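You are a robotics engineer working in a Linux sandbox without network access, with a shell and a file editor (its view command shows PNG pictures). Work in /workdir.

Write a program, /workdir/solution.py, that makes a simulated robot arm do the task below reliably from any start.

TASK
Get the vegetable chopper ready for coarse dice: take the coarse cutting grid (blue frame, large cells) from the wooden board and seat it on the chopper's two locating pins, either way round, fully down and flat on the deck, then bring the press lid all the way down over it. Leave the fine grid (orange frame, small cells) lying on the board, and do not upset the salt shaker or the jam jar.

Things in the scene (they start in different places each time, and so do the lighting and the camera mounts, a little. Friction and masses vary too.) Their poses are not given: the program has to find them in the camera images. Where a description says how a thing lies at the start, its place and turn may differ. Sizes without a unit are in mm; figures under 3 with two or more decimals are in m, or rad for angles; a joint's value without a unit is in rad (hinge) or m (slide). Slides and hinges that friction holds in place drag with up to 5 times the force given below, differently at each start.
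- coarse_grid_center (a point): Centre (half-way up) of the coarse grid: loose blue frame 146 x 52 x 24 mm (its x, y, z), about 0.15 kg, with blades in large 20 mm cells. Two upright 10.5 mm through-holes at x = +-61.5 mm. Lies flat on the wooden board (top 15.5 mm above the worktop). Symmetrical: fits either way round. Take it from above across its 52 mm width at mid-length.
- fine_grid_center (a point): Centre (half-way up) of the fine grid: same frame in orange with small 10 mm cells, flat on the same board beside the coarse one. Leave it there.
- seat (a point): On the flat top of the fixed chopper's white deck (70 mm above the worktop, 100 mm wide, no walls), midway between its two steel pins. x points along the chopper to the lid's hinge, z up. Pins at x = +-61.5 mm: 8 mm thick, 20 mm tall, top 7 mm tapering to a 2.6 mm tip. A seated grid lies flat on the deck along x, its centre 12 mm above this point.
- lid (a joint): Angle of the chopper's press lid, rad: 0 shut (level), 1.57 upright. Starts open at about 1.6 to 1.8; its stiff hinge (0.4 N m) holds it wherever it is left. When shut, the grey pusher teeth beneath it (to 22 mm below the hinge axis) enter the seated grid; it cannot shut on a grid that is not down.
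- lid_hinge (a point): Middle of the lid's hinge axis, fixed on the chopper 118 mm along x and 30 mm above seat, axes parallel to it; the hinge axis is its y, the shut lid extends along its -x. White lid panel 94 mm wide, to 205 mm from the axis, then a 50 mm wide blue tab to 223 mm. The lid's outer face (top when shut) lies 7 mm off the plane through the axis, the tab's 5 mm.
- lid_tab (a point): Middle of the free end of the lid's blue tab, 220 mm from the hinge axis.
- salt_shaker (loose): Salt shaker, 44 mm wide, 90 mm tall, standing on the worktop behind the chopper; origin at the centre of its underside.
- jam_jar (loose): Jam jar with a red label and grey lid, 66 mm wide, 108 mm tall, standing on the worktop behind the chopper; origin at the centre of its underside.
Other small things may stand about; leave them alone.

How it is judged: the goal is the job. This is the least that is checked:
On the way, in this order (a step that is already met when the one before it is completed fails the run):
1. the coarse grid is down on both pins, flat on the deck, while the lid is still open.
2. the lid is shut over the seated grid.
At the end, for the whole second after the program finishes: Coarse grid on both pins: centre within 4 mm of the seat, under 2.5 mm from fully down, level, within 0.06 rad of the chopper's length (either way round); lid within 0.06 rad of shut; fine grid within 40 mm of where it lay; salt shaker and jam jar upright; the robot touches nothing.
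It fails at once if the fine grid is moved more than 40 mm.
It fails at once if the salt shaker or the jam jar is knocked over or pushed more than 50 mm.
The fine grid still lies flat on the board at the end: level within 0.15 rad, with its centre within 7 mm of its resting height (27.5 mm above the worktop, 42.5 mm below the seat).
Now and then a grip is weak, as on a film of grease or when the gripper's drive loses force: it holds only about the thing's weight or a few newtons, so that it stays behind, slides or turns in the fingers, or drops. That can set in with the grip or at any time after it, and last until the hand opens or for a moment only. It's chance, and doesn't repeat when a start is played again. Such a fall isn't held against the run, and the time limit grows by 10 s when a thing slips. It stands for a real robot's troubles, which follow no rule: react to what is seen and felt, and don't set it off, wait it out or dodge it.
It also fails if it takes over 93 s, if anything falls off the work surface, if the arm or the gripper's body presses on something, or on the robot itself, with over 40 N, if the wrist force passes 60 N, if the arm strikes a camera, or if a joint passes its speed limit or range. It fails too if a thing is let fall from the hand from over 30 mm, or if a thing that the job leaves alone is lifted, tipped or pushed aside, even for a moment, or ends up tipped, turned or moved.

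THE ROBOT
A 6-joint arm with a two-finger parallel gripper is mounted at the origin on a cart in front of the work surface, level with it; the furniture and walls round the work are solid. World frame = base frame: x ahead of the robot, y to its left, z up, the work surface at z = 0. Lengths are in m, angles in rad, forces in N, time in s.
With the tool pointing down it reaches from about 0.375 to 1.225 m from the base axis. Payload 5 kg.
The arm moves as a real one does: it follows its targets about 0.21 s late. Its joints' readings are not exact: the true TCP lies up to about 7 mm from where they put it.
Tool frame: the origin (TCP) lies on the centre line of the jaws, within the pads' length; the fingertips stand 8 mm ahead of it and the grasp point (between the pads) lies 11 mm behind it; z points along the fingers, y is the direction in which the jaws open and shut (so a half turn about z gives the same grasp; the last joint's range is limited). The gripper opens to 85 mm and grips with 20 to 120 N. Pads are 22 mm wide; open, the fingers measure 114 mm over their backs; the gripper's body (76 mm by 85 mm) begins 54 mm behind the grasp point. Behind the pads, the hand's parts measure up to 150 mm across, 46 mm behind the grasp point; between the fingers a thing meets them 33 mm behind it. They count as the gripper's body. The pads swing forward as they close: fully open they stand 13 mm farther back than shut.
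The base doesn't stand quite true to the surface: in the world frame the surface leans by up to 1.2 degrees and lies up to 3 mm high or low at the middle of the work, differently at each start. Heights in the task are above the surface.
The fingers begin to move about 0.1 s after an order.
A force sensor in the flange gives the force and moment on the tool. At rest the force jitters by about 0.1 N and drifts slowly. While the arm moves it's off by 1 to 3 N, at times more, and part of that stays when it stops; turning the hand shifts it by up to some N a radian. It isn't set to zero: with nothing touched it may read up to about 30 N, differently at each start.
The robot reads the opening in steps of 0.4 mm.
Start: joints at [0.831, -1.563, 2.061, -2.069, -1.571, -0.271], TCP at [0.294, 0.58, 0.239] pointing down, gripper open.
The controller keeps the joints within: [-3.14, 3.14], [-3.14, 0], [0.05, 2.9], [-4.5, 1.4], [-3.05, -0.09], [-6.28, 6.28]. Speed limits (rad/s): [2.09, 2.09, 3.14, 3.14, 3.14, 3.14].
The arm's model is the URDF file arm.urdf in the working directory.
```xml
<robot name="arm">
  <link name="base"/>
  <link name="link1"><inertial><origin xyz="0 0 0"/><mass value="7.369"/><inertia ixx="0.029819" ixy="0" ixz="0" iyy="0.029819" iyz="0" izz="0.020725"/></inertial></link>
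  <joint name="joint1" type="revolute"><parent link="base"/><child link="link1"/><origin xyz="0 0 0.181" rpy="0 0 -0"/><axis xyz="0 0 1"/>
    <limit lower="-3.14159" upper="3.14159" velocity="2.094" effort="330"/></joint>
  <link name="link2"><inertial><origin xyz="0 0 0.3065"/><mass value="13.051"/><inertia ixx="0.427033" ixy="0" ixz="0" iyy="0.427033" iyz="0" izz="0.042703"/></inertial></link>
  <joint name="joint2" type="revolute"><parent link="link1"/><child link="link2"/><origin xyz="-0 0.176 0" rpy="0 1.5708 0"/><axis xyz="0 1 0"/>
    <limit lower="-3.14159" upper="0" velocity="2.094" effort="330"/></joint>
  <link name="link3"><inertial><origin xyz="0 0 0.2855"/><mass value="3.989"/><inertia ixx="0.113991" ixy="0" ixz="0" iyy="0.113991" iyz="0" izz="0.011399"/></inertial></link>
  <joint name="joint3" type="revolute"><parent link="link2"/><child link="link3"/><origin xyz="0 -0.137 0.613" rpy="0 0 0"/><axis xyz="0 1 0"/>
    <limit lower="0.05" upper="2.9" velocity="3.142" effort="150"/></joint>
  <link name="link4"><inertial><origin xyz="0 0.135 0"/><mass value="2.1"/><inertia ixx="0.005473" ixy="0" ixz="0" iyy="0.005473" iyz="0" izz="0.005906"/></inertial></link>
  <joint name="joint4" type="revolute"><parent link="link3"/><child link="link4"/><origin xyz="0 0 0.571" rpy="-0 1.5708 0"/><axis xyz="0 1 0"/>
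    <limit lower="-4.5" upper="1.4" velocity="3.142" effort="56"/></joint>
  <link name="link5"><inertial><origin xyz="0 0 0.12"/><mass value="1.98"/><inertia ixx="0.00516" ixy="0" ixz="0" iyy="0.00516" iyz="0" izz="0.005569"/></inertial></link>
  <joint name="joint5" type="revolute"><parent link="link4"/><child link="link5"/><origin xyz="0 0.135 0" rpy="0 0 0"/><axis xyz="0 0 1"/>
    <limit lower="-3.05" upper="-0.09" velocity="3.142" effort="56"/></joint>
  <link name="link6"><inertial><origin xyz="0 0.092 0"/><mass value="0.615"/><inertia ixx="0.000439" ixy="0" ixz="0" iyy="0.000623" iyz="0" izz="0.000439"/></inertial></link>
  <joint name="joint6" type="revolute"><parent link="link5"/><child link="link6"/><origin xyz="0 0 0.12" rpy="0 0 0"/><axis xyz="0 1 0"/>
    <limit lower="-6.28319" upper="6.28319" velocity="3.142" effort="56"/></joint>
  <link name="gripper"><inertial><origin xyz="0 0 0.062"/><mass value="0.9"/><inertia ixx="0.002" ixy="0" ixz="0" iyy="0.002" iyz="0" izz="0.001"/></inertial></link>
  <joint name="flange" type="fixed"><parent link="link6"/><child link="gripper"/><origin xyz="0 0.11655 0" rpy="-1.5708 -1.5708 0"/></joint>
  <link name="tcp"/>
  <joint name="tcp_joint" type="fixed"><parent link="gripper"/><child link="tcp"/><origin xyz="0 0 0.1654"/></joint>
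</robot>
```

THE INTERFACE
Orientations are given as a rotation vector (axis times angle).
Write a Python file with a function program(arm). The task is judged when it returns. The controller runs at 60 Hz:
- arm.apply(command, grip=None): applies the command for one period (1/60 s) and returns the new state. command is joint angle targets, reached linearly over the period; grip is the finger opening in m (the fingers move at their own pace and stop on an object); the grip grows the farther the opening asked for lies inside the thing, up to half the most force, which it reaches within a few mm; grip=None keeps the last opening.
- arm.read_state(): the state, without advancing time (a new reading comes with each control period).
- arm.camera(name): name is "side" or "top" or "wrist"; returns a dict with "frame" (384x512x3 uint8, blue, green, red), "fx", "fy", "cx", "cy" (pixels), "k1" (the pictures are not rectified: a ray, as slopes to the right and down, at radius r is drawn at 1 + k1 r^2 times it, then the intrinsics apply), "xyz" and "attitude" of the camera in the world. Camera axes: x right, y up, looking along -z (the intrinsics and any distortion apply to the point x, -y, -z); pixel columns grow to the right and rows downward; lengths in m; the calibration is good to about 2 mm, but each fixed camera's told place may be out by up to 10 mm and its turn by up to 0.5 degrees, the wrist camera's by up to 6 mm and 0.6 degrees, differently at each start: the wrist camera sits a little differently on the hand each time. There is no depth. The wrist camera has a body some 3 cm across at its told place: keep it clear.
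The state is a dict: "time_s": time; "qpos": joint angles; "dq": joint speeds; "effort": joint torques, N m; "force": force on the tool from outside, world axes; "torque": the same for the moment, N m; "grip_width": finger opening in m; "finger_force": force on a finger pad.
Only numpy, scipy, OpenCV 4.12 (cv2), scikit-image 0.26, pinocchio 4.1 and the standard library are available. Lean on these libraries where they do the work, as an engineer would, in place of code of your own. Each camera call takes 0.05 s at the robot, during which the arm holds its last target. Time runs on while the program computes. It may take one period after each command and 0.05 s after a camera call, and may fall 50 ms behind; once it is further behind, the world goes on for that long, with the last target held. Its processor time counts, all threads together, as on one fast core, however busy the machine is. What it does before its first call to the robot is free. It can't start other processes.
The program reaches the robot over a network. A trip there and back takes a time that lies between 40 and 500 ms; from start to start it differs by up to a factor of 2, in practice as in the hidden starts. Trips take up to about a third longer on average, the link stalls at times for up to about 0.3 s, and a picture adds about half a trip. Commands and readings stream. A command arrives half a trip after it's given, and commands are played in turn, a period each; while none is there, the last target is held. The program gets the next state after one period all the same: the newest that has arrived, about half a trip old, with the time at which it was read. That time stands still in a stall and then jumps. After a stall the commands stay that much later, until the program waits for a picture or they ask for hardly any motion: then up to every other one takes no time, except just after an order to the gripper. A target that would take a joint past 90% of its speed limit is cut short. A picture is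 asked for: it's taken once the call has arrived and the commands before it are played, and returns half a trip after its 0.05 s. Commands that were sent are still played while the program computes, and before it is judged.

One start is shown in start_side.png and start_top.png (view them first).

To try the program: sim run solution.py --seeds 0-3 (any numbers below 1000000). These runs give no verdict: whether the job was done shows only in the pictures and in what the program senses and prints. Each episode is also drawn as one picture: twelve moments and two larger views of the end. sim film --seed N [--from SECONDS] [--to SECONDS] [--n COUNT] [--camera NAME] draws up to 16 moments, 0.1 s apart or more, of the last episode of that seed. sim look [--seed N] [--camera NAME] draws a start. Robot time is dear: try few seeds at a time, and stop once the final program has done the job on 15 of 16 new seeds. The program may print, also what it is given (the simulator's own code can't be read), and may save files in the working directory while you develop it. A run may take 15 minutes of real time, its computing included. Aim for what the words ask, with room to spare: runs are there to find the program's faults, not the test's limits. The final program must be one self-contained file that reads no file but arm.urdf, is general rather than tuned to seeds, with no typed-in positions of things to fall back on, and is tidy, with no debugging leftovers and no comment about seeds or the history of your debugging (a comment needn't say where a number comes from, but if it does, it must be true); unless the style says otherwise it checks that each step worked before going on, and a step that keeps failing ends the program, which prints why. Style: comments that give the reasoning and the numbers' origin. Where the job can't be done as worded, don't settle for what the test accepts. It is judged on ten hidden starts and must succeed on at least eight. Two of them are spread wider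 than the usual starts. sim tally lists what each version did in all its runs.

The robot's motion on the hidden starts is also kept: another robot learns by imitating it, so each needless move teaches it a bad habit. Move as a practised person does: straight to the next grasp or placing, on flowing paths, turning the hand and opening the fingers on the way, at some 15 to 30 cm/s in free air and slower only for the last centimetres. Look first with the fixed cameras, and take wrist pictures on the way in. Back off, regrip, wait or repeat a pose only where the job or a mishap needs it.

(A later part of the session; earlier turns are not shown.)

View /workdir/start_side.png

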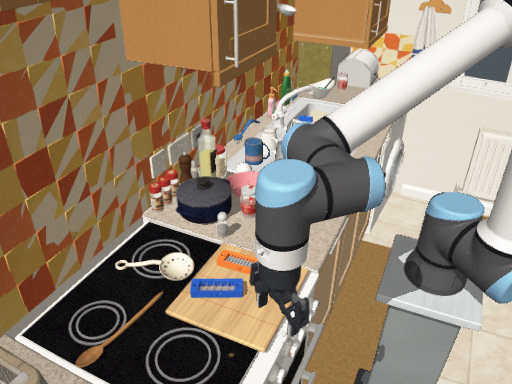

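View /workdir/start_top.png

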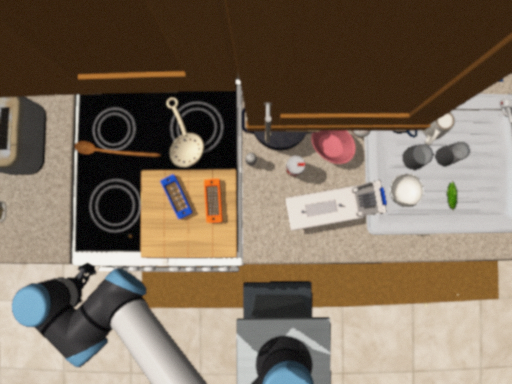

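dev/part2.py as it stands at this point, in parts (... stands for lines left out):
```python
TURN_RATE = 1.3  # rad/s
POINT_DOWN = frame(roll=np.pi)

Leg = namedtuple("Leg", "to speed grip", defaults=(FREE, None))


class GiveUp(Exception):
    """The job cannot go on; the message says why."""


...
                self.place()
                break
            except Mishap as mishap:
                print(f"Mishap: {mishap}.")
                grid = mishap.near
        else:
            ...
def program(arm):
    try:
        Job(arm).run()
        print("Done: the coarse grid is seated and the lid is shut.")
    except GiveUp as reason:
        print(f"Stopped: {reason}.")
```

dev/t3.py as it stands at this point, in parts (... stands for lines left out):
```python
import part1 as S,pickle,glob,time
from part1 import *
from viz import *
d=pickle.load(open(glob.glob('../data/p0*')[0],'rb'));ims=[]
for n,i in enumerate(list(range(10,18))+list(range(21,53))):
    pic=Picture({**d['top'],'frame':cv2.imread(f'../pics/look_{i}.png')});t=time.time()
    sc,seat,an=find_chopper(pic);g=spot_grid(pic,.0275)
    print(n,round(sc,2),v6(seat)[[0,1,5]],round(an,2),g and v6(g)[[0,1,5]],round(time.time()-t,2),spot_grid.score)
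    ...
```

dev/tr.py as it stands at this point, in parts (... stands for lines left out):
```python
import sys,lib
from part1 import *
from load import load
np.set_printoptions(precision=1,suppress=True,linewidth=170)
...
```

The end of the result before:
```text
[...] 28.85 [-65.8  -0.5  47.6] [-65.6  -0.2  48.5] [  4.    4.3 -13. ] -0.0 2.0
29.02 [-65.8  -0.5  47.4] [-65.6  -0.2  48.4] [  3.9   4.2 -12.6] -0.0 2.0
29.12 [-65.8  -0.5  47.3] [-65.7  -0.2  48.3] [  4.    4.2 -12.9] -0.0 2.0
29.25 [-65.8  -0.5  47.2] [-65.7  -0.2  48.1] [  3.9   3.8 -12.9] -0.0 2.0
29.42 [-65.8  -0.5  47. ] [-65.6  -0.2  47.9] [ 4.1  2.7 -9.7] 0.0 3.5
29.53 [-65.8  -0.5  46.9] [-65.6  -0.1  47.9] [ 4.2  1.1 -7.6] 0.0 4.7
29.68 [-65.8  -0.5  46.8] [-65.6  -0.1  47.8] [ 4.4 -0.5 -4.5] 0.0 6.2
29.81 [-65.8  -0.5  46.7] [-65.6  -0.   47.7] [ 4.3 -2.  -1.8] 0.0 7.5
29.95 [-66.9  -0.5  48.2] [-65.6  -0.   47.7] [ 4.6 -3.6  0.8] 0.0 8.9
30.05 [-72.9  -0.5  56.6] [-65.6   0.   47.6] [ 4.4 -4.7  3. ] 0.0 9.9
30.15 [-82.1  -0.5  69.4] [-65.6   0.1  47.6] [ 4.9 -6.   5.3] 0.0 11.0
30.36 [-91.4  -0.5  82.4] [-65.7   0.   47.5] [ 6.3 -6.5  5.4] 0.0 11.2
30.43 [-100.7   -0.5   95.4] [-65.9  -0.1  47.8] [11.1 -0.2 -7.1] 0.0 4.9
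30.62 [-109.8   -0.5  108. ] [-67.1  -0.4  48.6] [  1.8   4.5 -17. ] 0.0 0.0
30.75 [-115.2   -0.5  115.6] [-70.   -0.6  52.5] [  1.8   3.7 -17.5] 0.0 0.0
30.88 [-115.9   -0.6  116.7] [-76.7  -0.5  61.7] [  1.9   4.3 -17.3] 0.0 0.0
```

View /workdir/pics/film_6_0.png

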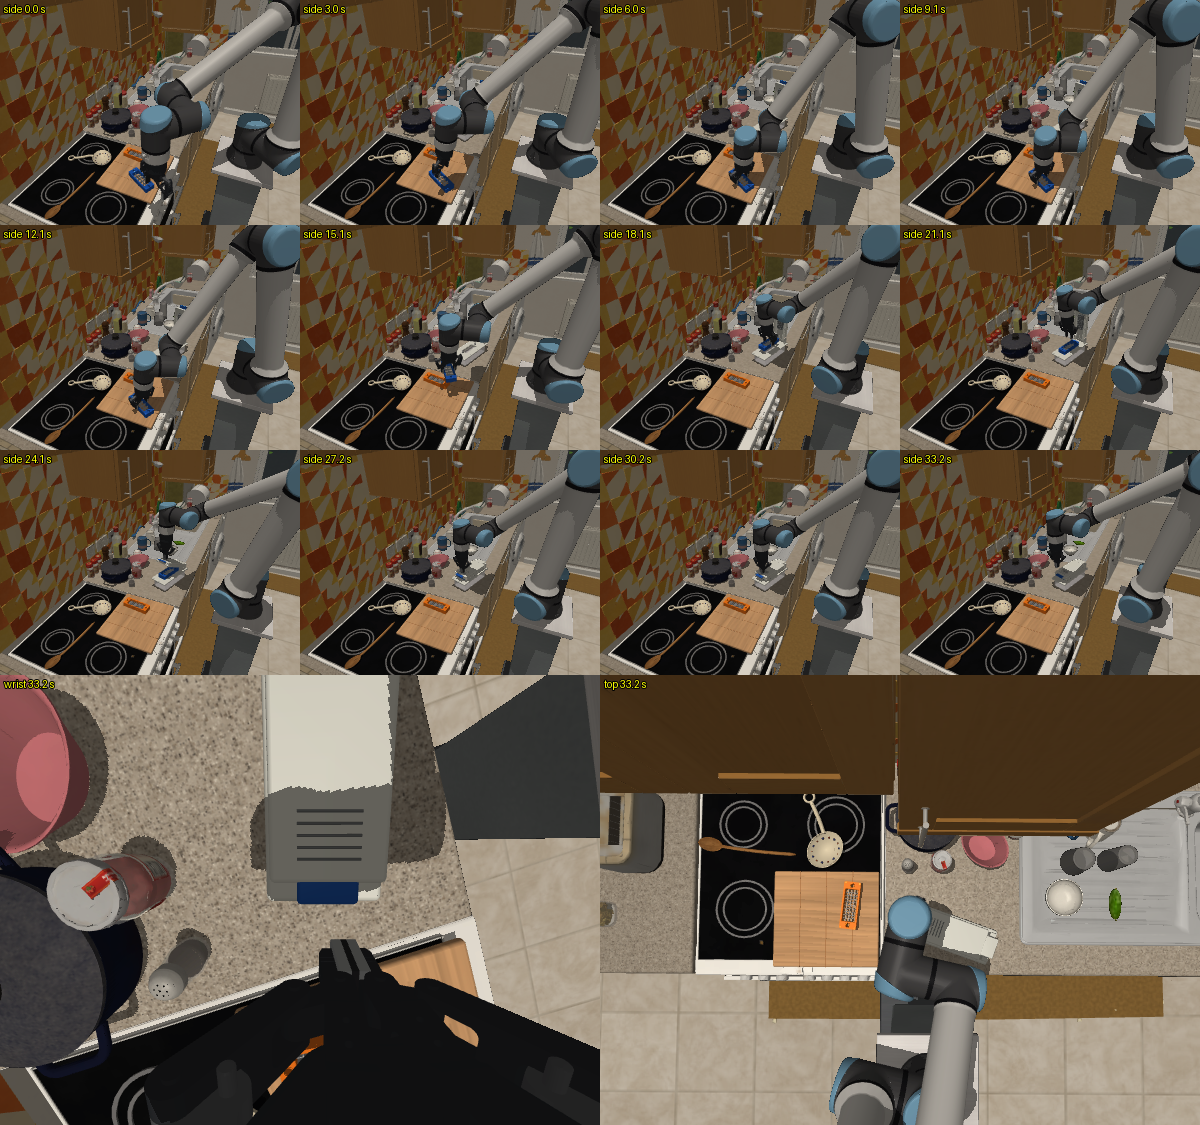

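```bash
cd /workdir; cat > solution.py <<'E'
"""Seat the coarse cutting grid on the vegetable chopper and shut the press lid.

The top camera gives rough places. Each precise move is then aimed from one wrist picture
taken on the way in, by fitting the known outline of the thing to the picture's edges.

The arm is stiff (about 25 N per mm, measured on the shut lid) and a contact is heard of up
to a second late, so it cannot feel its way at any useful speed. Heights therefore come from
the pictures, the grid is held lightly enough to give way in the fingers, and only the last
millimetres of the lid's travel are felt out.

Lengths are in m and angles in rad, unless written with MM or DEG.
"""
from collections import namedtuple
from itertools import combinations

import cv2
import numpy as np
import pinocchio as pin
from scipy import ndimage
from scipy.interpolate import BPoly
from scipy.optimize import least_squares
from scipy.spatial import ConvexHull
from scipy.spatial.transform import Rotation

cv2.setNumThreads(1)  # Processor time is charged for all threads together.

MM = 1e-3
DEG = np.pi / 180
PERIOD = 1 / 60
UP = np.array([0.0, 0.0, 1.0])

# Sizes from the task description.
GRID_HALF = np.array([73, 26, 12]) * MM
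BOARD_TOP = 15.5 * MM
DECK_TOP = 70 * MM
PIN_X = 61.5 * MM
PIN_HEIGHT = 20 * MM
PIN_PROFILE = np.array([(4, 0), (4, 13), (1.3, 20)]) * MM  # (radius, height)
HINGE = np.array([118, 0, 30]) * MM
LID_FACE, LID_HALF_WIDTH, TEETH_DEPTH = 7 * MM, 47 * MM, 22 * MM
TAB_FACE, TAB_HALF_WIDTH, TAB_ROOT, TAB_END = 5 * MM, 25 * MM, 205 * MM, 223 * MM
JAR_HEIGHT = 108 * MM
PAD_HALF_WIDTH = 11 * MM

# Sizes measured in wrist pictures.
WINDOW_HALF = np.array([50, 20]) * MM  # the grid's bladed window, and the chute below it
CHUTE_DEPTH = 8 * MM
BEAD_RADIUS = 4 * MM  # a round trim along the deck's rim, outside its 100 mm of flat top
BEAD_END_X, BEAD_Y, BEAD_Z = -106 * MM, 50 * MM, -4 * MM  # the trim's centre line
PAD_THICKNESS = 7 * MM

# Where the grid's centre is when it lies on the board, on the deck or on the worktop.
GRID_HEIGHTS = np.array([BOARD_TOP, DECK_TOP, 0]) + GRID_HALF[2]


class GiveUp(Exception):
    """The job cannot go on; the message says why."""


class Mishap(Exception):
    """The grid is out of the hand but not seated; it should lie close to the pose `near`."""

    def __init__(self, what, near):
        super().__init__(what)
        self.near = near


# ------------------------------------------------------------------------------ geometry

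def frame(xyz=(0, 0, 0), yaw=0.0, pitch=0.0, roll=0.0):
    return pin.SE3(pin.rpy.rpyToMatrix(roll, pitch, yaw), np.array(xyz, float))


def transform(pose, points):
    return np.asarray(points) @ pose.rotation.T + pose.translation


def yaw_of(pose):
    return np.arctan2(pose.rotation[1, 0], pose.rotation[0, 0])


def pitch_of(pose):
    return -np.arcsin(np.clip(pose.rotation[2, 0], -1, 1))


def tilt_of(pose):
    return np.arccos(np.clip(pose.rotation[2, 2], -1, 1))


def wrap(angle, period=2 * np.pi):
    return (angle + period / 2) % period - period / 2


def lattice(*axes):
    """Every combination of the axes' values, one to a row."""
    return np.stack(np.meshgrid(*axes, indexing="ij"), -1).reshape(-1, len(axes))


GRID_CORNERS = lattice((-1, 1), (-1, 1), (-1, 1)) * GRID_HALF


def lid_frame(seat, angle):
    """On the hinge axis, with the lid along -x and its outer face towards +z."""
    return seat * frame(HINGE, pitch=angle)


def chopper_points(seat, lid_angle):
    """Points on the deck, the pins and the inside of the open lid, closer than a pad is thick."""
    def span(low, high):
        return np.linspace(low, high, round((high - low) / (6 * MM)) + 1)

    side, middle = BEAD_Y + BEAD_RADIUS, -HINGE[0]
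    deck = lattice(span(BEAD_END_X - BEAD_RADIUS, HINGE[0]), span(-side, side), [0])
    pins = lattice((-PIN_X, PIN_X), [0], span(0, PIN_HEIGHT))
    panel = lattice(span(-TAB_END, 0), span(-LID_HALF_WIDTH, LID_HALF_WIDTH), [-LID_FACE])
    teeth = lattice(span(middle - WINDOW_HALF[0], middle + WINDOW_HALF[0]),
                    span(-WINDOW_HALF[1], WINDOW_HALF[1]), [-TEETH_DEPTH])
    return np.vstack([transform(seat, np.vstack([deck, pins])),
                      transform(lid_frame(seat, lid_angle), np.vstack([panel, teeth]))])


def fingertip_z(opening):
    """The fingertips swing on an arc: 8 mm ahead of the TCP when shut, 13 mm less at 85 mm."""
    return 8 * MM - 13 * MM * (opening / (85 * MM)) ** 2


def hand_parts(opening):
    """The gripper as convex bodies in the tool frame.

    The figures (mm) follow the task description, trimmed to the outline in wrist pictures.
    """
    gap, tip = opening / 2 / MM, fingertip_z(opening) / MM
    body = np.vstack([lattice((-12, 12), (-43, 43), [-65]),
                      lattice((-38, 38), (-43, 43), (-94, -110))])
    pad = lattice((-11, 11), (gap, gap + 8), (tip, tip - 38))
    finger = lattice((-13, 13), (gap + 6, gap + 15), (tip - 18, tip - 45))
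    inner_link = np.vstack([lattice((-19, 19), (gap + 3, gap + 15), [tip - 42]),
                            lattice((-19, 19), (6, 20), [-92])])
    outer_link = np.vstack([lattice((-13, 13), (gap + 6, gap + 33), [tip - 42]),
                            lattice((-13, 13), (30, 68), [-92])])
    return [body * MM] + [part * [1, side, 1] * MM for side in (-1, 1)
                          for part in (pad, finger, inner_link, outer_link)]


# ------------------------------------------------------------------------------ pictures

# Kinds of edge, named for what lies on their inner side.
BLUE, DARK, WHITE = range(3)


def sample(image, pixels):
    """The image's values at a rows x columns x 2 array of pixel places."""
    return cv2.remap(image, pixels.astype(np.float32), None, cv2.INTER_LINEAR,
                     borderMode=cv2.BORDER_REPLICATE)


class Picture:
    """A camera frame with its calibration; `pose` has x right, y down and z ahead."""

    def __init__(self, shot, mount_error=frame()):
        attitude = Rotation.from_rotvec(shot["attitude"]).as_matrix() @ np.diag([1.0, -1, -1])
        self.pose = pin.SE3(attitude, np.array(shot["xyz"], float)) * mount_error
        self.focal = np.array([shot["fx"], shot["fy"]])
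        self.centre = np.array([shot["cx"], shot["cy"]])
        self.k1 = shot["k1"]
        self.bgr = shot["frame"]
        b, g, r = cv2.split(self.bgr.astype(np.float32))
        grey = (b + g + r) / 3
        # Steps in a logarithm are the same in light and shade; the 15 quiets noise in the dark.
        self.warmth = np.log((r + 15) / (b + 15))
        self.light = np.log(grey + 15)
        # Both rise outwards across an edge. `contrast` picks the edge out from among shadows;
        # `level` is linear, so blur does not shift it, and nearly blind to the thing's shading.
        # The deck may be no brighter than the worktop, but it is always a little less warm.
        self.contrast = {BLUE: self.warmth, DARK: self.light, WHITE: 4 * self.warmth}
        self.level = {BLUE: r, DARK: grey, WHITE: r - b}
        self.open_view = np.pad(np.ones(np.subtract(grey.shape, 10), np.uint8), 5)

    def project(self, points):
        local = transform(self.pose.inverse(), points)
        # Far outside the picture the distortion would fold points back into it.
        slopes = np.clip(local[..., :2] / np.maximum(local[..., 2:], MM), -1.3, 1.3)
        slopes *= 1 + self.k1 * np.sum(slopes ** 2, -1, keepdims=True)
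        return slopes * self.focal + self.centre

    def on_plane(self, pixels, height):
        """Where the pixels' rays meet a level plane."""
        drawn = (np.reshape(pixels, (-1, 1, 2)) - self.centre) / self.focal
        slopes = cv2.undistortPoints(drawn, np.eye(3), np.array([self.k1, 0, 0, 0]))[:, 0]
        rays = np.c_[slopes, np.ones(len(slopes))] @ self.pose.rotation.T
        return self.pose.translation + rays * (height - self.pose.translation[2]) / rays[:, 2:]

    def hide(self, points):
        """Mark what lies behind the convex body round these points as out of sight."""
        hull = cv2.convexHull(self.project(points).round().astype(np.int32))
        cv2.fillConvexPoly(self.open_view, hull, 0)
        cv2.polylines(self.open_view, [hull], True, 0, thickness=7)

    def sees(self, points):
        return sample(self.open_view, self.project(points)[None])[0] > 0

    def blue_patches(self, height):
        """(pose, length, width) of each blue patch, were it lying level at this height.

        Pairs of patches follow, as from afar the grid's thin sides blur away between its ends.
        """
        hsv = cv2.cvtColor(cv2.GaussianBlur(self.bgr, (3, 3), 0), cv2.COLOR_BGR2HSV)
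        blue = cv2.inRange(hsv, (103, 55, 35), (132, 255, 255)) * self.open_view
        contours, _ = cv2.findContours(blue, cv2.RETR_EXTERNAL, cv2.CHAIN_APPROX_NONE)
        largest = sorted((c for c in contours if len(c) > 8), key=len, reverse=True)[:25]
        outlines = [self.on_plane(cv2.convexHull(c), height)[:, :2] / MM for c in largest]
        for outline in outlines + [np.vstack(pair) for pair in combinations(outlines, 2)]:
            centre, size, angle = cv2.minAreaRect(outline.astype(np.float32))
            yaw = (angle + 90 * (size[1] > size[0])) * DEG
            yield frame([*np.multiply(centre, MM), height], yaw), max(size) * MM, min(size) * MM


# ------------------------------------------------------------------------------ outlines
# An outline has a row (point, direction, kind) for each spot on a thing's silhouette, in the
# thing's own frame, as seen from the point `eye`. The thing lies to the left of the direction.

def edge(start, end, kind, spacing=2.5 * MM):
    run = np.subtract(end, start)
    length = np.linalg.norm(run)
    count = max(1, round(length / spacing))
    points = start + np.outer((np.arange(count) + 0.5) / count, run)
    return np.c_[points, np.tile([*(run / length), kind], (count, 1))]


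def sides(corners):
    """The (start, end) of each side of a closed polygon."""
    return zip(corners, np.roll(corners, -1, axis=0))


SQUARE = np.array([(1, -1, 0), (1, 1, 0), (-1, 1, 0), (-1, -1, 0)])


def grid_outline(eye):
    """The frame's outside, short of its round corners, and its window."""
    edges = []
    for corners, inset in ((SQUARE * GRID_HALF, 5 * MM), (SQUARE[::-1] * [*WINDOW_HALF, 0], 2 * MM)):
        for start, end in sides(corners):
            run = (end - start) / np.linalg.norm(end - start)
            # Where a wall faces the camera, the blue ends at its foot instead of its top.
            wall_seen = np.cross(run, UP) @ (eye - start) > 0
            rim = UP * GRID_HALF * (-1 if wall_seen else 1)
            edges.append(edge(start + inset * run + rim, end - inset * run + rim, BLUE))
    return np.vstack(edges)


def pad_outline(opening):
    """The edges of the two pads that the wrist camera sees against the scene."""
    # In the pictures a pad is 20 mm wide at its tip. The 2 mm makes heights from the camera
    # agree with those at which the fingertips were felt to touch the deck and the shut lid.
    x, y, tip = 10 * MM, opening / 2, fingertip_z(opening) - 2 * MM
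    edges = []
    for side in (-1, 1):
        corners = np.array([(x, y + 5 * MM, tip), (x, y, tip), (-x, y, tip), (-x, y, tip - 22 * MM)])
        corners = (corners * [1, side, 1])[::side]
        edges += [edge(a, b, DARK, MM)[1:-1] for a, b in zip(corners, corners[1:])]
    return np.vstack(edges)


def deck_outline(eye):
    """The deck's long sides, and the pins and the chute's far end, which fix the place along it."""
    edges = []
    for side in (-1, 1):
        middle, run = np.array([0, side * BEAD_Y, BEAD_Z]), np.array([-side * 100 * MM, 0, 0])
        grazed = np.cross(run, eye - middle)
        middle += BEAD_RADIUS * grazed / np.linalg.norm(grazed)
        edges.append(edge(middle - run, middle + run, WHITE))
    edges.append(edge(*lattice([WINDOW_HALF[0]], (14 * MM, -14 * MM), [-CHUTE_DEPTH]), DARK))
    turn = np.arange(0, 360, 15) * DEG
    for x in (-PIN_X, PIN_X):
        rings = np.vstack([np.c_[x + radius * np.cos(turn), radius * np.sin(turn),
                                 np.full_like(turn, z)] for radius, z in PIN_PROFILE])
        slopes = (rings - eye)[:, :2] / (eye - rings)[:, 2:]
        hull = rings[ConvexHull(slopes).vertices]
        # The pin's foot is left out: it stands on a washer that looks light or dark by turns.
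        edges += [edge(a, b, DARK, 3 * MM) for a, b in sides(hull) if a[2] + b[2] > 0]
    return np.vstack(edges)


def tab_outline(_eye):
    """The three free sides of the lid's tab, from above, short of its round corners."""
    corners = np.array([(-TAB_ROOT, TAB_HALF_WIDTH, TAB_FACE), (-TAB_END, TAB_HALF_WIDTH, TAB_FACE)])
    corners = np.vstack([corners, corners[::-1] * [1, -1, 1]])
    return np.vstack([edge(a, b, BLUE, MM)[3:-3] for a, b in zip(corners, corners[1:])])


# ------------------------------------------------------------------------------ fitting

Fit = namedtuple("Fit", "pose outline matched")


def find_edges(picture, pose, outline, reach):
    """Search up to `reach` pixels to each side of the outline for the picture's own edge.

    Returns the pixels found, the outward normals there, and which finds stand out from noise.
    """
    step = 0.5
    points, directions, kinds = outline[:, :3], outline[:, 3:6], outline[:, 6]
    pixels = picture.project(transform(pose, points))
    along = picture.project(transform(pose, points + 0.1 * MM * directions)) - pixels
    along /= np.linalg.norm(along, axis=1, keepdims=True) + 1e-12
    outward = along[:, ::-1] * [-1, 1]
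    offsets = np.arange(-reach - 2, reach + 2 + step, step)
    across = pixels[:, None] + offsets[:, None] * outward[:, None]

    def rise(images):
        profile = np.zeros(across.shape[:2])
        for kind in np.unique(kinds):
            own = kinds == kind
            profile[own] = np.mean([sample(images[kind], across[own] + aside * along[own, None])
                                    for aside in (-1.5, -0.5, 0.5, 1.5)], axis=0)
        return ndimage.gaussian_filter1d(profile, 0.8 / step, order=1, mode="nearest") / step

    rows = np.arange(len(outline))
    contrast, level = rise(picture.contrast), rise(picture.level)
    nearness = (1 - 0.5 * (offsets / reach) ** 2) * (abs(offsets) <= reach)
    rough = np.argmax(contrast * nearness, axis=1)
    close = abs(offsets - offsets[rough, None]) <= 1
    peak = np.argmax(np.where(close, level, -np.inf), axis=1).clip(1, len(offsets) - 2)
    before, at, after = (level[rows, peak + i] for i in (-1, 0, 1))
    vertex = np.clip(0.5 * (after - before) / np.maximum(2 * at - before - after, 1e-6), -0.5, 0.5)
    found = pixels + (offsets[peak] + step * vertex)[:, None] * outward
    return found, outward, contrast[rows, rough] > 0.04


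def fit_outline(picture, guess, outline_from, shift_mm, turn_deg, reaches):
    """Move the pose `guess` until its outline lies on the picture's edges.

    `shift_mm` and `turn_deg` say how far off the guess is likely to be, on its own axes. The
    search narrows through `reaches` (pixels); a spot is matched if it ends within a pixel.
    """
    scale = np.r_[np.broadcast_to(shift_mm, 3) * MM, np.broadcast_to(turn_deg, 3) * DEG]

    def posed(change):
        return guess * pin.SE3(pin.exp3((change * scale)[3:]), (change * scale)[:3])

    def misses(change):
        pixels = picture.project(transform(posed(change), outline[:, :3]))
        return np.sum((pixels - found) * outward, axis=1)

    def cost(change):
        # A Cauchy loss, to shrug off false edges, but not on the pull towards the guess.
        miss = misses(change)[distinct] / (reach / 4)
        return np.r_[np.sign(miss) * np.sqrt(np.log1p(miss ** 2)), change]

    pose, best = guess, np.zeros(6)
    for reach in reaches:
        outline = outline_from(pose.actInv(picture.pose.translation))
        visible = picture.sees(transform(pose, outline[:, :3]))
        if visible.sum() < 12:
            return Fit(guess, outline, np.zeros(len(outline), bool))
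        outline = outline[visible]
        found, outward, distinct = find_edges(picture, pose, outline, reach)
        best = least_squares(cost, best, method="lm", ftol=1e-4, x_scale=1.0).x
        pose = posed(best)
    return Fit(pose, outline, distinct & (abs(misses(best)) < 1))


# ------------------------------------------------------------------------------ finding things
# Each finder returns None if the picture does not bear it out.

def deck_scores(picture, places, height, gap):
    """How much the picture looks like the deck at each (x, y, yaw), from 0 to 1.9.

    The evidence is a change between `gap` inside and outside the rim, and dark spots for pins.
    """
    side, end = BEAD_Y + BEAD_RADIUS, BEAD_END_X - BEAD_RADIUS
    rim = np.vstack([lattice(np.arange(-100, 101, 10) * MM, (-side, side), [BEAD_Z]),
                     lattice([end], np.arange(-45, 46, 6) * MM, [BEAD_Z])])
    outward = np.where(rim[:, :1] == end, [-1, 0, 0], np.sign(rim) * [0, 1, 0])
    pins = lattice((-PIN_X, PIN_X), [0], [0.4 * PIN_HEIGHT])
    turns = Rotation.from_rotvec(places[:, 2:] * UP).as_matrix().transpose(0, 2, 1)
    origins = np.c_[places[:, :2], np.full(len(places), height)][:, None]
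    inside, outside, pins = (picture.project(points @ turns + origins)
                             for points in (rim - gap * outward, rim + gap * outward, pins))
    pixel = (picture.pose.translation[2] - height) / picture.focal[0]
    warmth, light = (cv2.GaussianBlur(image, None, max(0.6, 1.5 * MM / pixel))
                     for image in (picture.warmth, picture.light))
    disc = cv2.getStructuringElement(cv2.MORPH_ELLIPSE, (2 * round(7 * MM / pixel) + 3,) * 2)
    spots = cv2.morphologyEx(light, cv2.MORPH_BLACKHAT, disc) * picture.open_view
    steps = (np.tanh((sample(warmth, outside) - sample(warmth, inside)) / 0.1)
             + 0.5 * np.tanh(abs(sample(light, outside) - sample(light, inside)) / 0.2))
    seen = sample(picture.open_view, inside) * sample(picture.open_view, outside)
    return (np.sum(steps * seen, axis=1) / np.maximum(seen.sum(axis=1), 10)
            + 0.2 * np.tanh(sample(spots, pins) / 0.25).sum(axis=1))


def spot_chopper(top):
    """The rough seat pose and the lid's angle: the deck is sought below each tab-sized patch."""
    best, best_score = None, 0.8
    radius = (TAB_ROOT + TAB_END) / 2
    for tab, length, width in top.blue_patches(DECK_TOP + HINGE[2] + radius):
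        if not (35 * MM < length < 65 * MM and width < 25 * MM):
            continue
        turns = np.arange(-16, 17, 2) * DEG
        yaw, angle, aside = lattice(yaw_of(tab) + np.r_[turns - np.pi / 2, turns + np.pi / 2],
                                    np.arange(1.45, 2, 0.0125), np.array([-3, 0, 3]) * MM).T
        heights = DECK_TOP + HINGE[2] + radius * np.sin(angle)
        tabs = top.on_plane(top.project(tab.translation), heights[:, None])
        offsets = np.c_[HINGE[0] - radius * np.cos(angle), aside, np.zeros_like(aside)]
        seats = tabs - Rotation.from_rotvec(np.outer(yaw, UP)).apply(offsets)
        scores = deck_scores(top, np.c_[seats[:, :2], yaw], DECK_TOP, gap=5 * MM)
        i = np.argmax(scores)
        if scores[i] > best_score:
            best, best_score = (frame([*seats[i, :2], DECK_TOP], yaw[i]), angle[i]), scores[i]
    return best


def spot_grid(picture, height):
    """The rough pose of the coarse grid: a hollow blue rectangle of about its size."""
    ring = np.vstack([edge(a, b, BLUE, 0.15)[2:-2, :3] for a, b in sides(SQUARE)])
    best, best_score = None, 0.45
    # The patch is made of the grid's top and some of its walls, so it lies above the centre.
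    above = GRID_HALF[2] / 2
    for pose, length, width in picture.blue_patches(height + above):
        if not (115 * MM < length < 200 * MM and 2 * width < length < 3.6 * width):
            continue
        shares = np.array([(0.2, 0.15, 0), (0.45, 0.43, 0), (0.56, 0.66, 0)])
        rings = transform(pose, ring * shares[:, None] * [length, width, 0])
        window, rim, around = sample(picture.warmth, picture.project(rings))
        score = min(np.tanh((other - rim) / 0.4).mean() for other in (window, around))
        if score > best_score:
            best, best_score = pose * frame(-above * UP), score
    return best


def fit_grid(picture, guesses, shift_mm, turn_deg):
    """The grid's exact pose, from the first guess that fits well or else the best fair one."""
    best, best_share = None, 0.6
    for guess in guesses:
        fit = fit_outline(picture, guess, grid_outline, shift_mm, turn_deg, (14, 8, 4, 2))
        # Without one of its ends, the long sides would fit anywhere along their length.
        at_end = abs(fit.outline[:, 0]) > GRID_HALF[0] - MM
        enough = fit.matched[at_end].sum() >= 8 and fit.matched.sum() >= 50
        if enough and fit.matched.mean() > best_share:
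            best, best_share = fit.pose, fit.matched.mean()
        if best_share > 0.8:
            break
    return best


def find_lying_grid(picture):
    spots = (spot_grid(picture, height) for height in GRID_HEIGHTS)
    guesses = (spot * frame(pitch=slope * DEG)
               for spot in spots if spot is not None for slope in (0, -20, 20))
    return fit_grid(picture, guesses, 15, (3, 6, 6))


def find_grid_near(picture, expected):
    """The grid in or by the fingers, where a weak grip may have let it slide or pivot."""
    guesses = (expected * frame([slide * MM, 0, 0], pitch=turn * DEG)
               for slide in (0, -12, 12) for turn in (0, -15, 15, -30, 30, -45, 45))
    return fit_grid(picture, guesses, (10, 2, 8), (0.7, 8, 0.7))


def find_seat(picture, rough):
    """The seat's exact pose, within 24 mm of the rough one."""
    steps = np.arange(-24, 25, 2) * MM
    height = rough.translation[2]
    places = lattice(steps, steps, np.array([-2, 0, 2]) * DEG)
    places += [*rough.translation[:2], yaw_of(rough)]
    x, y, yaw = places[np.argmax(deck_scores(picture, places, height, gap=3 * MM))]
    best, best_share = None, 0.5
    # A pin's shadow can draw the search along the deck, so the fit may start to either side.
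    for along in (0, 5, -5, 10, -10):
        guess = frame([x, y, height], yaw) * frame([along * MM, 0, 0])
        fit = fit_outline(picture, guess, deck_outline, 6, (0.15, 0.15, 2), (6, 3, 2))
        across, rim = fit.outline[:, 1], fit.outline[:, 6] == WHITE
        share = fit.matched[~rim].sum() / max(np.sum(~rim), 20)
        both_sides = all(fit.matched[rim & (side * across > 0)].sum() >= 10 for side in (-1, 1))
        if both_sides and share > best_share:
            best, best_share = fit.pose, share
        if best_share > 0.85:
            break
    return best


def find_lid_angle(picture, seat):
    """The angle of a lid that is shut or nearly so, from how wide its tab looks."""
    for angle in (0, 0.1, 0.2):
        fit = fit_outline(picture, lid_frame(seat, angle), tab_outline,
                          (3, 3, 0.1), (0.1, 4, 0.3), (6, 3, 2))
        if fit.matched.mean() > 0.85:
            return pitch_of(seat.actInv(fit.pose))
    return None


def fine_grid_points(picture, board_height):
    """Points on top of the orange grid, which is far warmer in colour than the wood.

    Its wall towards the camera ends on the board, so that is the height to measure it at.
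    """
    pixels = 2 * np.argwhere((picture.warmth * picture.open_view)[::2, ::2] > 1.6)[:, ::-1]
    if len(pixels) == 0:
        return np.zeros((0, 3))
    return picture.on_plane(pixels, board_height) + 2 * GRID_HALF * UP


# ------------------------------------------------------------------------------ the robot
# A waypoint is (x, y, z, yaw, pitch, roll) of the TCP; at zero angles the hand points down
# with its camera ahead. Positive pitch leans the wrist towards the camera's side.

FREE, BRISK, NEAR, SLOW = 0.26, 0.19, 0.12, 0.045  # m/s
TURN_RATE = 1.3  # rad/s, under half the wrist joints' limit
BLEND_TIME = 0.4  # s for a start, a stop or a corner
POINT_DOWN = frame(roll=np.pi)

Leg = namedtuple("Leg", "to speed grip", defaults=(FREE, None))


def hand_pose(waypoint):
    return frame(waypoint[:3], *waypoint[3:]) * POINT_DOWN


def at_height(waypoint, height):
    return np.r_[waypoint[:2], height, waypoint[3:]]


def raised(waypoint, by):
    return at_height(waypoint, waypoint[2] + by)


def bend(start, corner, end, speed=FREE, grip=None):
    """Legs along the Bezier curve that rounds off a corner."""
    curve = BPoly(np.array([start, corner, end])[:, None], [0, 1])
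    return [Leg(point, speed, grip) for point in curve(np.linspace(0, 1, 13)[1:])]


class Robot:
    """Streams smooth hand paths to the arm and keeps the states that come back."""

    def __init__(self, arm):
        self.model = pin.buildModelFromUrdf("arm.urdf")
        self.data = self.model.createData()
        self.tcp = self.model.getFrameId("tcp")
        self.arm = arm
        self.states = [arm.read_state()]
        self.joints = np.array(self.state["qpos"])
        self.target = np.zeros(6)
        self.target = self.waypoint(self.hand())

    @property
    def state(self):
        return self.states[-1]

    def hand(self, joints=None):
        """The TCP's pose at these joint angles, or at those last read."""
        joints = np.asarray(self.state["qpos"] if joints is None else joints)
        pin.framesForwardKinematics(self.model, self.data, joints)
        return self.data.oMf[self.tcp].copy()

    def force(self):
        return np.mean([state["force"] for state in self.states[-4:]], axis=0)

    def arrived(self):
        return np.linalg.norm(self.hand().translation - self.target[:3]) < 1.5 * MM

    def waypoint(self, pose):
        """The waypoint for a TCP pose, the shorter way round from the present target."""
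        roll, pitch, yaw = pin.rpy.matrixToRpy((pose * POINT_DOWN).rotation)
        return np.r_[pose.translation, self.target[3] + wrap(yaw - self.target[3]), pitch, roll]

    def camera(self, name):
        shot = self.arm.camera(name)
        self.states.append(self.arm.read_state())
        return shot

    def step(self, waypoint, grip=None):
        """Command one period. Targets lie so close together that three Newton steps do."""
        model, goal, joints = self.model, hand_pose(waypoint), self.joints.copy()
        for _ in range(3):
            error = pin.log6(self.hand(joints).actInv(goal)).vector
            jacobian = pin.computeFrameJacobian(model, self.data, joints, self.tcp, pin.LOCAL)
            joints += np.linalg.solve(jacobian, error)
        room = np.minimum(joints - model.lowerPositionLimit, model.upperPositionLimit - joints)
        pace = abs(joints - self.joints) / (PERIOD * model.velocityLimit)
        if room.min() < 0.02 or pace.max() > 0.9:
            raise GiveUp("the path asks too much of a joint")
        self.joints, self.target = joints, waypoint
        self.states.append(self.arm.apply(joints, grip))

    def move(self, legs, stop_if=lambda: False):
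        """Run through the legs in one sweep; False if `stop_if` cut it short.

        Averaging the path over BLEND_TIME gives it gentle ends and rounds its corners, by less
        where it is slow.
        """
        points = np.array([self.target] + [leg.to for leg in legs])
        spans = np.diff(points, axis=0)
        durations = np.maximum(np.linalg.norm(spans[:, :3], axis=1) / [leg.speed for leg in legs],
                               np.linalg.norm(spans[:, 3:], axis=1) / TURN_RATE)
        arrivals = np.r_[0, np.cumsum(durations)]
        times = np.arange(0, arrivals[-1] + BLEND_TIME + PERIOD, PERIOD) - BLEND_TIME / 2
        window = np.hanning(round(BLEND_TIME / PERIOD) + 1)
        path = ndimage.convolve1d([np.interp(times, arrivals, axis) for axis in points.T],
                                  window / window.sum(), mode="nearest")
        time, pace, braking = times[0], 1.0, False
        while time < times[-1] and pace > 0:
            time += pace * PERIOD
            leg = legs[np.searchsorted(arrivals[1:-1], time)]
            self.step(np.array([np.interp(time, times, axis) for axis in path]), leg.grip)
            braking = braking or stop_if()
            if braking:
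                pace -= 2 * PERIOD / BLEND_TIME
        return not braking

    def wait(self, done, timeout, grip=None):
        """Hold still until `done`; False if that takes longer than `timeout` seconds."""
        for _ in range(round(timeout / PERIOD)):
            self.step(self.target, grip)
            if done():
                return True
        return False


# ------------------------------------------------------------------------------ the job

# The hand's pose on the grid. The camera goes towards the hinge, where it sees a pin beyond the
# held grid; leaning 10 degrees back keeps it over 30 mm from the open lid's teeth. The
# fingertips stay 7 mm above the grid's underside.
GRASP = frame(UP * MM, pitch=-10 * DEG) * POINT_DOWN
OPEN, BARELY_OPEN = 68 * MM, 60 * MM  # 8 or 4 mm to spare on each side of the grid
# The grip was measured to grow by 24 N per mm, which makes this about 22 N: ample for a grid of
# 1.5 N, and light enough for it to slide in the fingers if it meets something.
GRIP = 51.2 * MM
# The jar or the salt shaker may stand between board and chopper: pass 30 mm above the taller.
CARRY_HEIGHT = JAR_HEIGHT + 30 * MM + GRID_HALF[2]
# Let go this far above the deck, deep on the pins, so that an error in height presses on nothing.
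RELEASE_GAP = 2 * MM
PUSH_RADIUS = TAB_ROOT - 10 * MM  # near the panel's end: at most 2 N m of drag makes 10 N here
# The handle of the wall cupboard was triangulated at x = 0.655; the wrist is about 0.05 in radius.
WRIST_MAX_X = 0.58
ANSWER_TIME = 1.8  # s: over the slowest round trip, a stall and the arm's lag together
TRIES = 4


class Job:
    """The steps of the job, and what has been learnt of the scene so far."""

    def __init__(self, arm):
        self.robot = Robot(arm)
        self.start = self.robot.target
        self.mount = self.mount_error = None  # the wrist camera on the hand, and against its told pose
        self.seat = self.lid_angle = None
        self.board_spot = None  # where the grid first lay

    def run(self):
        near = self.survey()
        self.calibrate()
        for _ in range(TRIES):
            try:
                self.pick(near)
                self.lower_onto_pins()
                self.let_go()
            except Mishap as mishap:
                print(f"Mishap: {mishap}.")
                near = mishap.near
            else:
                self.shut_lid()
                return
        raise GiveUp(f"the grid was not seated in {TRIES} tries")

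    # -- looking

    def survey(self):
        """Find the chopper and the coarse grid from above; returns the grid's rough pose."""
        for _ in range(TRIES):
            top = Picture(self.robot.camera("top"))
            chopper, grid = spot_chopper(top), spot_grid(top, GRID_HEIGHTS[0])
            if chopper is not None and grid is not None:
                self.seat, self.lid_angle = chopper
                return grid
        raise GiveUp(f"the top camera does not show the {'coarse grid' if chopper else 'open chopper'}")

    def calibrate(self):
        """Take the 6 mm of doubt out of the wrist camera's place, from where it sees the pads."""
        robot = self.robot
        for _ in range(TRIES):
            wrist, hand = Picture(robot.camera("wrist")), robot.hand()
            fit = fit_outline(wrist, hand, lambda _eye: pad_outline(robot.state["grip_width"]),
                              5, 0.01, (18, 8, 4, 2))
            if fit.matched.mean() > 0.65:
                self.mount = fit.pose.actInv(wrist.pose)
                self.mount_error = hand.actInv(wrist.pose).actInv(self.mount)
                return
        raise GiveUp("the wrist camera does not show the fingers")

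    def look(self):
        """A wrist picture with the gripper masked out, and the hand's pose as it was taken."""
        picture = Picture(self.robot.camera("wrist"), self.mount_error)
        hand = picture.pose * self.mount.inverse()
        for part in hand_parts(self.robot.state["grip_width"]):
            picture.hide(transform(hand, part))
        return picture, hand

    def hand_fits(self, waypoint, opening, obstacles):
        """Whether hand and camera can come straight down to the waypoint with 3 mm to spare."""
        camera = self.mount.translation + lattice((-1, 1), (-1, 1), (-1, 1)) * 22 * MM
        obstacles = obstacles[np.linalg.norm(obstacles[:, :2] - waypoint[:2], axis=1) < 0.18]
        points = np.vstack([transform(hand_pose(raised(waypoint, by)).inverse(), obstacles)
                            for by in np.arange(0, 81, 20) * MM])
        for part in hand_parts(opening) + [camera]:
            faces = ConvexHull(part).equations
            if np.any(np.all(points @ faces[:, :3].T + faces[:, 3] < 3 * MM, axis=1)):
                return False
        return True

    # -- picking

    def grasps_on(self, grid):
        """Both ways of taking the grid, first the one with less turning from here to the seat."""
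        robot = self.robot
        now, then = robot.target[3], robot.waypoint(self.seat * GRASP)[3]
        grasps = [robot.waypoint(grid * frame(yaw=turn) * GRASP) for turn in (0, np.pi)]
        return sorted(grasps, key=lambda grasp: 1.1 * abs(grasp[3] - now) + abs(grasp[3] - then))

    def travel(self, goal, grip=None, stop_if=lambda: False):
        """Go to a waypoint high above the work, rising first if the hand is below it."""
        here = self.robot.target
        legs = [Leg(goal, FREE, grip)]
        if goal[2] > here[2] + 5 * MM:
            # Straight up by the grid's own height, clear of its neighbour and of the pins.
            clear = at_height(here, min(here[2] + 2 * GRID_HALF[2], goal[2]))
            corner = at_height(here, goal[2])
            # Level out within 80 mm, before the grid's end can reach a jar beside the board.
            share = 80 * MM / max(np.linalg.norm((goal - corner)[:2]), 80 * MM)
            level = corner + share * (goal - corner)
            legs = [Leg(clear, NEAR, grip)] + bend(clear, corner, level) + legs
        return self.robot.move(legs, stop_if)

    def view_grid(self, near):
        """Go above a pose, high enough to see the whole grid past the fingers, and look."""
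        hover = raised(self.grasps_on(frame(near.translation, yaw_of(near)))[0], 90 * MM)
        if self.board_spot is not None:  # After a mishap the way may lead over the jar.
            hover[2] = max(hover[2], CARRY_HEIGHT + 20 * MM)
        self.travel(hover, OPEN)
        picture, _ = self.look()
        return picture, find_lying_grid(picture)

    def search_from_above(self):
        """Take the arm out of the top camera's way and find the grid anew."""
        self.travel(self.start)
        near = spot_grid(Picture(self.robot.camera("top")), GRID_HEIGHTS[0])
        if near is None:
            raise GiveUp("no camera shows the coarse grid lying flat")
        return near

    def pick(self, near):
        robot = self.robot
        picture, grid = self.view_grid(near)
        if grid is None:
            near = self.search_from_above()
            picture, grid = self.view_grid(near)
        if grid is None or tilt_of(grid) > 35 * DEG:
            raise GiveUp("the wrist camera does not show the coarse grid lying as it can be taken")
        if self.board_spot is None:
            self.board_spot = grid
            # The top camera errs by much the same amount at the chopper as it did here.
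            self.seat = frame((grid.translation - near.translation) * [1, 1, 0]) * self.seat

        board_height = self.board_spot.translation[2] - GRID_HALF[2]
        obstacles = np.vstack([chopper_points(self.seat, self.lid_angle),
                               fine_grid_points(picture, board_height)])
        choices = ((grasp, opening) for opening in (OPEN, BARELY_OPEN)
                   for grasp in self.grasps_on(grid) if self.hand_fits(grasp, opening, obstacles))
        grasp, opening = next(choices, (None, None))
        if grasp is None:
            raise GiveUp("there is no room for the fingers beside the coarse grid")

        here = robot.target
        lined_up = at_height(grasp, max(here[2] - 40 * MM, grasp[2] + 40 * MM))
        robot.move(bend(here, at_height(grasp, here[2] - 10 * MM), lined_up, BRISK, opening)
                   + [Leg(raised(grasp, 8 * MM), NEAR), Leg(grasp, SLOW)])
        felt = robot.wait(lambda: robot.state["finger_force"] > 10, ANSWER_TIME, GRIP)
        if not felt or abs(robot.state["grip_width"] - 2 * GRID_HALF[1]) > 3 * MM:
            self.open_fingers()
            raise Mishap("the fingers got no hold of the grid", grid)

    def open_fingers(self):
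        """Open, and allow the 0.1 s that the fingers take to start and as long again to move."""
        self.robot.wait(lambda: False, 0.35, OPEN)

    def hand_is_empty(self):
        """The fingers have shut as far as they were asked to, and press on nothing."""
        return all(state["finger_force"] < 2 and state["grip_width"] < GRIP + 0.3 * MM
                   for state in self.robot.states[-6:])

    # -- seating

    def carry(self, goal):
        robot = self.robot
        first = len(robot.states)
        if self.travel(goal, stop_if=self.hand_is_empty):
            picture, hand = self.look()
            grid = find_grid_near(picture, hand * GRASP.inverse())
            if grid is not None:
                return picture, hand, grid
            if not robot.wait(self.hand_is_empty, 0.5):
                raise GiveUp("the fingers hold something, but the camera cannot make out the grid")
        # It lies below the place where the fingers last felt it.
        felt = [state for state in robot.states[first:] if state["grip_width"] >= GRIP + 0.3 * MM]
        lost = robot.hand((felt[-1] if felt else robot.states[first])["qpos"])
        raise Mishap("the grid slipped from the fingers",
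                     frame([*lost.translation[:2], GRID_HEIGHTS[0]], yaw_of(lost)))

    def seated_pose(self):
        return self.seat * frame(GRID_HALF * UP)

    def seated_grid(self):
        """Look at the grid; its pose if it is down on both pins, or else None."""
        grid = find_grid_near(self.look()[0], self.seated_pose())
        if grid is None:
            return None
        # Off either pin it would ride 20 mm high on the tip, tilt by 9 degrees or lie far askew.
        error = self.seated_pose().actInv(grid)
        in_place = np.all(abs(error.translation) < 3.5 * MM)
        return grid if in_place and max(tilt_of(error), abs(yaw_of(error))) < 3 * DEG else None

    def lower_onto_pins(self):
        robot = self.robot

        def upset():
            # 12 N is well clear of the sensor's 3 N of error and of the rub of a pin's taper.
            return self.hand_is_empty() or np.linalg.norm(robot.force() - unloaded) > 12

        # From 70 mm short of the seat, one picture shows both the held grid and the far pin, so
        # the errors of arm and camera drop out. Further tries get a somewhat different view.
        for short in np.array([70, 95, 55]) * MM:
            view = self.seat * frame([-short, 0, CARRY_HEIGHT - DECK_TOP]) * GRASP
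            picture, hand, grid = self.carry(robot.waypoint(view))
            picture.hide(transform(grid, GRID_CORNERS))
            seat = find_seat(picture, self.seat)
            if seat is None:
                print("The chopper's pin was not made out.")
                continue
            self.seat, hold = seat, grid.actInv(hand)
            down = raised(robot.waypoint(self.seated_pose() * hold), RELEASE_GAP)
            if not self.hand_fits(down, OPEN, chopper_points(seat, self.lid_angle)):
                self.put_back(hold)
                raise Mishap("the grid had shifted too far in the fingers", self.board_spot)
            # Lined up 12 mm above the pins, the lagging arm is steady by the time it meets them.
            lined_up = raised(down, PIN_HEIGHT + 12 * MM)
            legs = bend(robot.target, at_height(down, robot.target[2]), lined_up, NEAR)
            unloaded = robot.state["force"]
            if robot.move(legs + [Leg(down, SLOW)], upset):
                robot.wait(lambda: robot.arrived() or upset(), ANSWER_TIME)
            if not upset() or self.hand_is_empty() or self.seated_grid() is not None:
                return
            print("The grid caught on the way down.")
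        raise GiveUp("the grid could not be brought onto the pins")

    def put_back(self, hold):
        """Set the grid down where it first lay, to take it afresh."""
        robot = self.robot
        spots = [robot.waypoint(self.board_spot * frame(yaw=turn) * hold) for turn in (0, np.pi)]
        down = min(spots, key=lambda spot: abs(spot[3] - robot.target[3]))
        # If the grid has slid up in the fingers, it is they that would meet the board first.
        lowest = transform(hold, np.vstack(hand_parts(GRIP)))[:, 2].min()
        down = raised(down, 3 * MM + max(0, -GRID_HALF[2] - lowest))
        corner = at_height(down, robot.target[2])
        level = corner + 0.15 * (robot.target - corner)
        robot.move([Leg(level)] + bend(level, corner, raised(down, 40 * MM))
                   + [Leg(raised(down, 10 * MM), NEAR), Leg(down, SLOW)], self.hand_is_empty)
        self.open_fingers()

    def let_go(self):
        self.open_fingers()
        grid = self.seated_grid()
        if grid is None:
            raise Mishap("the grid did not settle on the pins", self.seated_pose())
        # Seen from so close, the seated grid is the best measure of the deck's height and slope.
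        error = self.seated_pose().actInv(grid)
        self.seat = self.seat * frame(error.translation * UP, pitch=pitch_of(error))

    # -- the lid

    def at_lid(self, angle, radius=PUSH_RADIUS, gap=0.0):
        """The waypoint that holds the shut fingertips `gap` off the lid's outer face."""
        lid = lid_frame(self.seat, angle)
        yaw = self.robot.waypoint(self.seat * GRASP)[3]
        # The hand leans away from the open lid and turns a little with it, so that the same
        # edge of the fingertips pushes all the way.
        waypoint = np.r_[transform(lid, [-radius, 0, LID_FACE + gap]), yaw, 0.2 * angle - 3 * DEG, 0]
        # If need be it also leans sideways, to keep the wrist's top from the wall cupboard.
        wrist_length = 0.34
        excess = transform(hand_pose(waypoint), -wrist_length * UP)[0] - WRIST_MAX_X
        waypoint[5] = -np.arcsin(np.clip(excess / wrist_length, 0, 0.6)) * np.sin(yaw)
        tips = lattice((-PAD_HALF_WIDTH, PAD_HALF_WIDTH), (-PAD_THICKNESS, PAD_THICKNESS),
                       [fingertip_z(0)]) @ hand_pose(waypoint).rotation.T @ lid.rotation
        waypoint[:3] -= lid.rotation @ (tips[np.argmin(tips[:, 2])] * [1, 0, 1])
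        return waypoint

    def way_behind_lid(self):
        """Legs from the seated grid up, over the tab and round to the lid's outer face."""
        angle, room = self.lid_angle, 25 * MM
        clear = raised(self.robot.target, 30 * MM)  # From here on the fingers can shut.
        before = self.at_lid(angle, TAB_END + room, -2 * PAD_HALF_WIDTH - LID_FACE)
        beyond = self.at_lid(angle, TAB_END + room, room)
        behind = self.at_lid(angle, TAB_END, room)
        # The sideways lean is taken up early, the lean towards the lid only once above it.
        corner = np.r_[at_height(clear, before[2])[:5], before[5]]
        return ([Leg(clear, NEAR)] + bend(clear, corner, before, FREE, grip=0.0)
                + bend(before, beyond, behind, BRISK)
                + bend(behind, self.at_lid(angle, gap=room), self.at_lid(angle), NEAR))

    def press_lid_home(self):
        """Ease down until the lid's stop is felt above the hinge's drag.

        The target never leads the last reading by over 1.2 mm, which bounds the force at about
        30 N however late the readings come.
        """
        robot = self.robot
        drag = robot.force()[2]
        for _ in range(round(6 / PERIOD)):
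            room = robot.target[2] - (robot.hand().translation[2] - 1.2 * MM)
            robot.step(raised(robot.target, -np.clip(room, 0, 3 * MM * PERIOD)))
            if robot.arrived() and robot.force()[2] > drag + 7:
                return

    def shut_lid(self):
        robot = self.robot
        legs, angle = self.way_behind_lid(), self.lid_angle
        for _ in range(TRIES):
            # Sweep to 2 mm short of where the pictures put the stop, slowly for the last 2 cm.
            for turn in np.linspace(angle, 2 * MM / PUSH_RADIUS, 40)[1:]:
                legs.append(Leg(self.at_lid(turn), BRISK if turn > 0.1 else SLOW))
            robot.move(legs)
            self.press_lid_home()
            # Leave upwards and past the lid's end, from where the camera sees the tab.
            away = self.at_lid(0, PUSH_RADIUS + 50 * MM, 70 * MM)
            robot.move(bend(robot.target, at_height(robot.target, away[2]), away, BRISK))
            angle = find_lid_angle(self.look()[0], self.seat)
            if angle is None:
                raise GiveUp("the lid's tab is not seen down over the deck")
            if angle < 0.03:  # Half of what the task allows.
                return
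            print(f"The lid still stands {angle:.2f} rad open.")
            touch = self.at_lid(angle, gap=5 * MM)
            legs = bend(away, at_height(touch, away[2]), touch, NEAR)
        raise GiveUp("the lid does not go all the way down")


def program(arm):
    try:
        Job(arm).run()
        print("Done: the coarse grid is seated and the lid is shut.")
    except GiveUp as reason:
        print(f"Stopped: {reason}.")
E
cd dev; sed -i 's/import part1 as S/import solution as S/; s/,part1 as S/,solution as S/; s/from part1 import/from solution import/' show.py tr.py; ln -sf ../solution.py solution.py; ln -sf ../arm.urdf arm.urdf
cat > replay.py <<'E'
# offline: kinematic stand-in arm that replays logged pictures, to catch coding errors without robot time
import sys,numpy as np,solution as S
from load import load
o=load(sys.argv[1])
class A:
    def __init__(s): s.st=dict(o['p'][0]['s']); s.i=0; s.n=0
    def read_state(s): return dict(s.st)
    def apply(s,q,g=None):
        s.st['qpos']=q; s.n+=1
        if g is not None: s.st['grip_width']=.0516 if g==S.GRIP else g; s.st['finger_force']=22*(g==S.GRIP)
        return dict(s.st)
    def camera(s,n): s.i+=1; print('pic',n,s.n/60); return o['p'][s.i-1]
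S.program(A())
E
python3 replay.py ../data/x1_68141.pkl
cat > t3.py <<'E'
import solution as S,pickle,glob,time
from solution import *
d=pickle.load(open(glob.glob('../data/p0*')[0],'rb'));orig=S.deck_scores
for n,i in enumerate(list(range(10,18))+list(range(21,53))):
    rec=[]
    def ds(p,pl,*a,**k):
        s=orig(p,pl,*a,**k);rec.append((pl,s));return s
    S.deck_scores=ds
    pic=Picture({**d['top'],'frame':cv2.imread(f'../pics/look_{i}.png')});t=time.time()
    seat,an=spot_chopper(pic);g=spot_grid(pic,.0275)
    pl=np.vstack([r[0] for r in rec]);s=np.hstack([r[1] for r in rec]);far=np.linalg.norm(pl[:,:2]-seat.translation[:2],axis=1)>.13
    print('%d %.2f/%.2f %s %.1fs'%(n,s.max(),s[far].max(),g is not None,time.time()-t),end=' | ')
E
python3 t3.py
```

```text
pic top 0.0
pic wrist 0.0
pic wrist 1.6666666666666667
pic wrist 5.15
pic wrist 7.333333333333333
pic wrist 18.933333333333334
Done: the coarse grid is seated and the lid is shut.
0 1.58/1.05 True 0.2s | 1 1.58/0.47 True 0.1s | 2 1.66/0.51 True 0.1s | 3 1.52/0.95 True 0.7s | 4 1.51/0.58 True 0.1s | 5 1.43/0.68 True 0.1s | 6 1.28/0.86 True 0.5s | 7 1.66/0.94 True 0.1s | 8 1.57/0.92 True 0.2s | 9 1.61/0.48 True 0.1s | 10 1.58/0.57 True 0.1s | 11 1.52/0.97 True 0.2s | 12 1.43/0.54 True 0.2s | 13 1.62/0.92 True 0.1s | 14 1.62/0.51 True 0.1s | 15 1.30/0.71 True 0.1s | 16 1.55/0.55 True 0.1s | 17 1.66/1.02 True 0.2s | 18 1.60/0.78 True 0.1s | 19 1.65/0.87 True 0.3s | 20 1.55/0.50 True 0.1s | 21 1.62/1.03 True 0.6s | 22 1.52/0.63 True 0.1s | 23 1.52/0.52 True 0.1s | 24 1.29/1.04 True 0.8s | 25 1.51/0.57 True 0.1s | 26 1.56/0.98 True 0.7s | 27 1.65/0.51 True 0.1s | 28 1.52/0.68 True 0.2s | 29 1.67/0.55 True 0.1s | 30 1.58/1.00 True 0.5s | 31 1.64/0.52 True 0.1s | 32 1.31/0.91 True 0.6s | 33 1.28/0.89 True 0.3s | 34 1.58/0.60 True 0.2s | 35 1.53/0.60 True 0.1s | 36 1.69/0.64 True 0.2s | 37 1.49/0.56 True 0.1s | 38 1.47/0.70 True 0.2s | 39 1.51/1.14 True 0.2s |
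```

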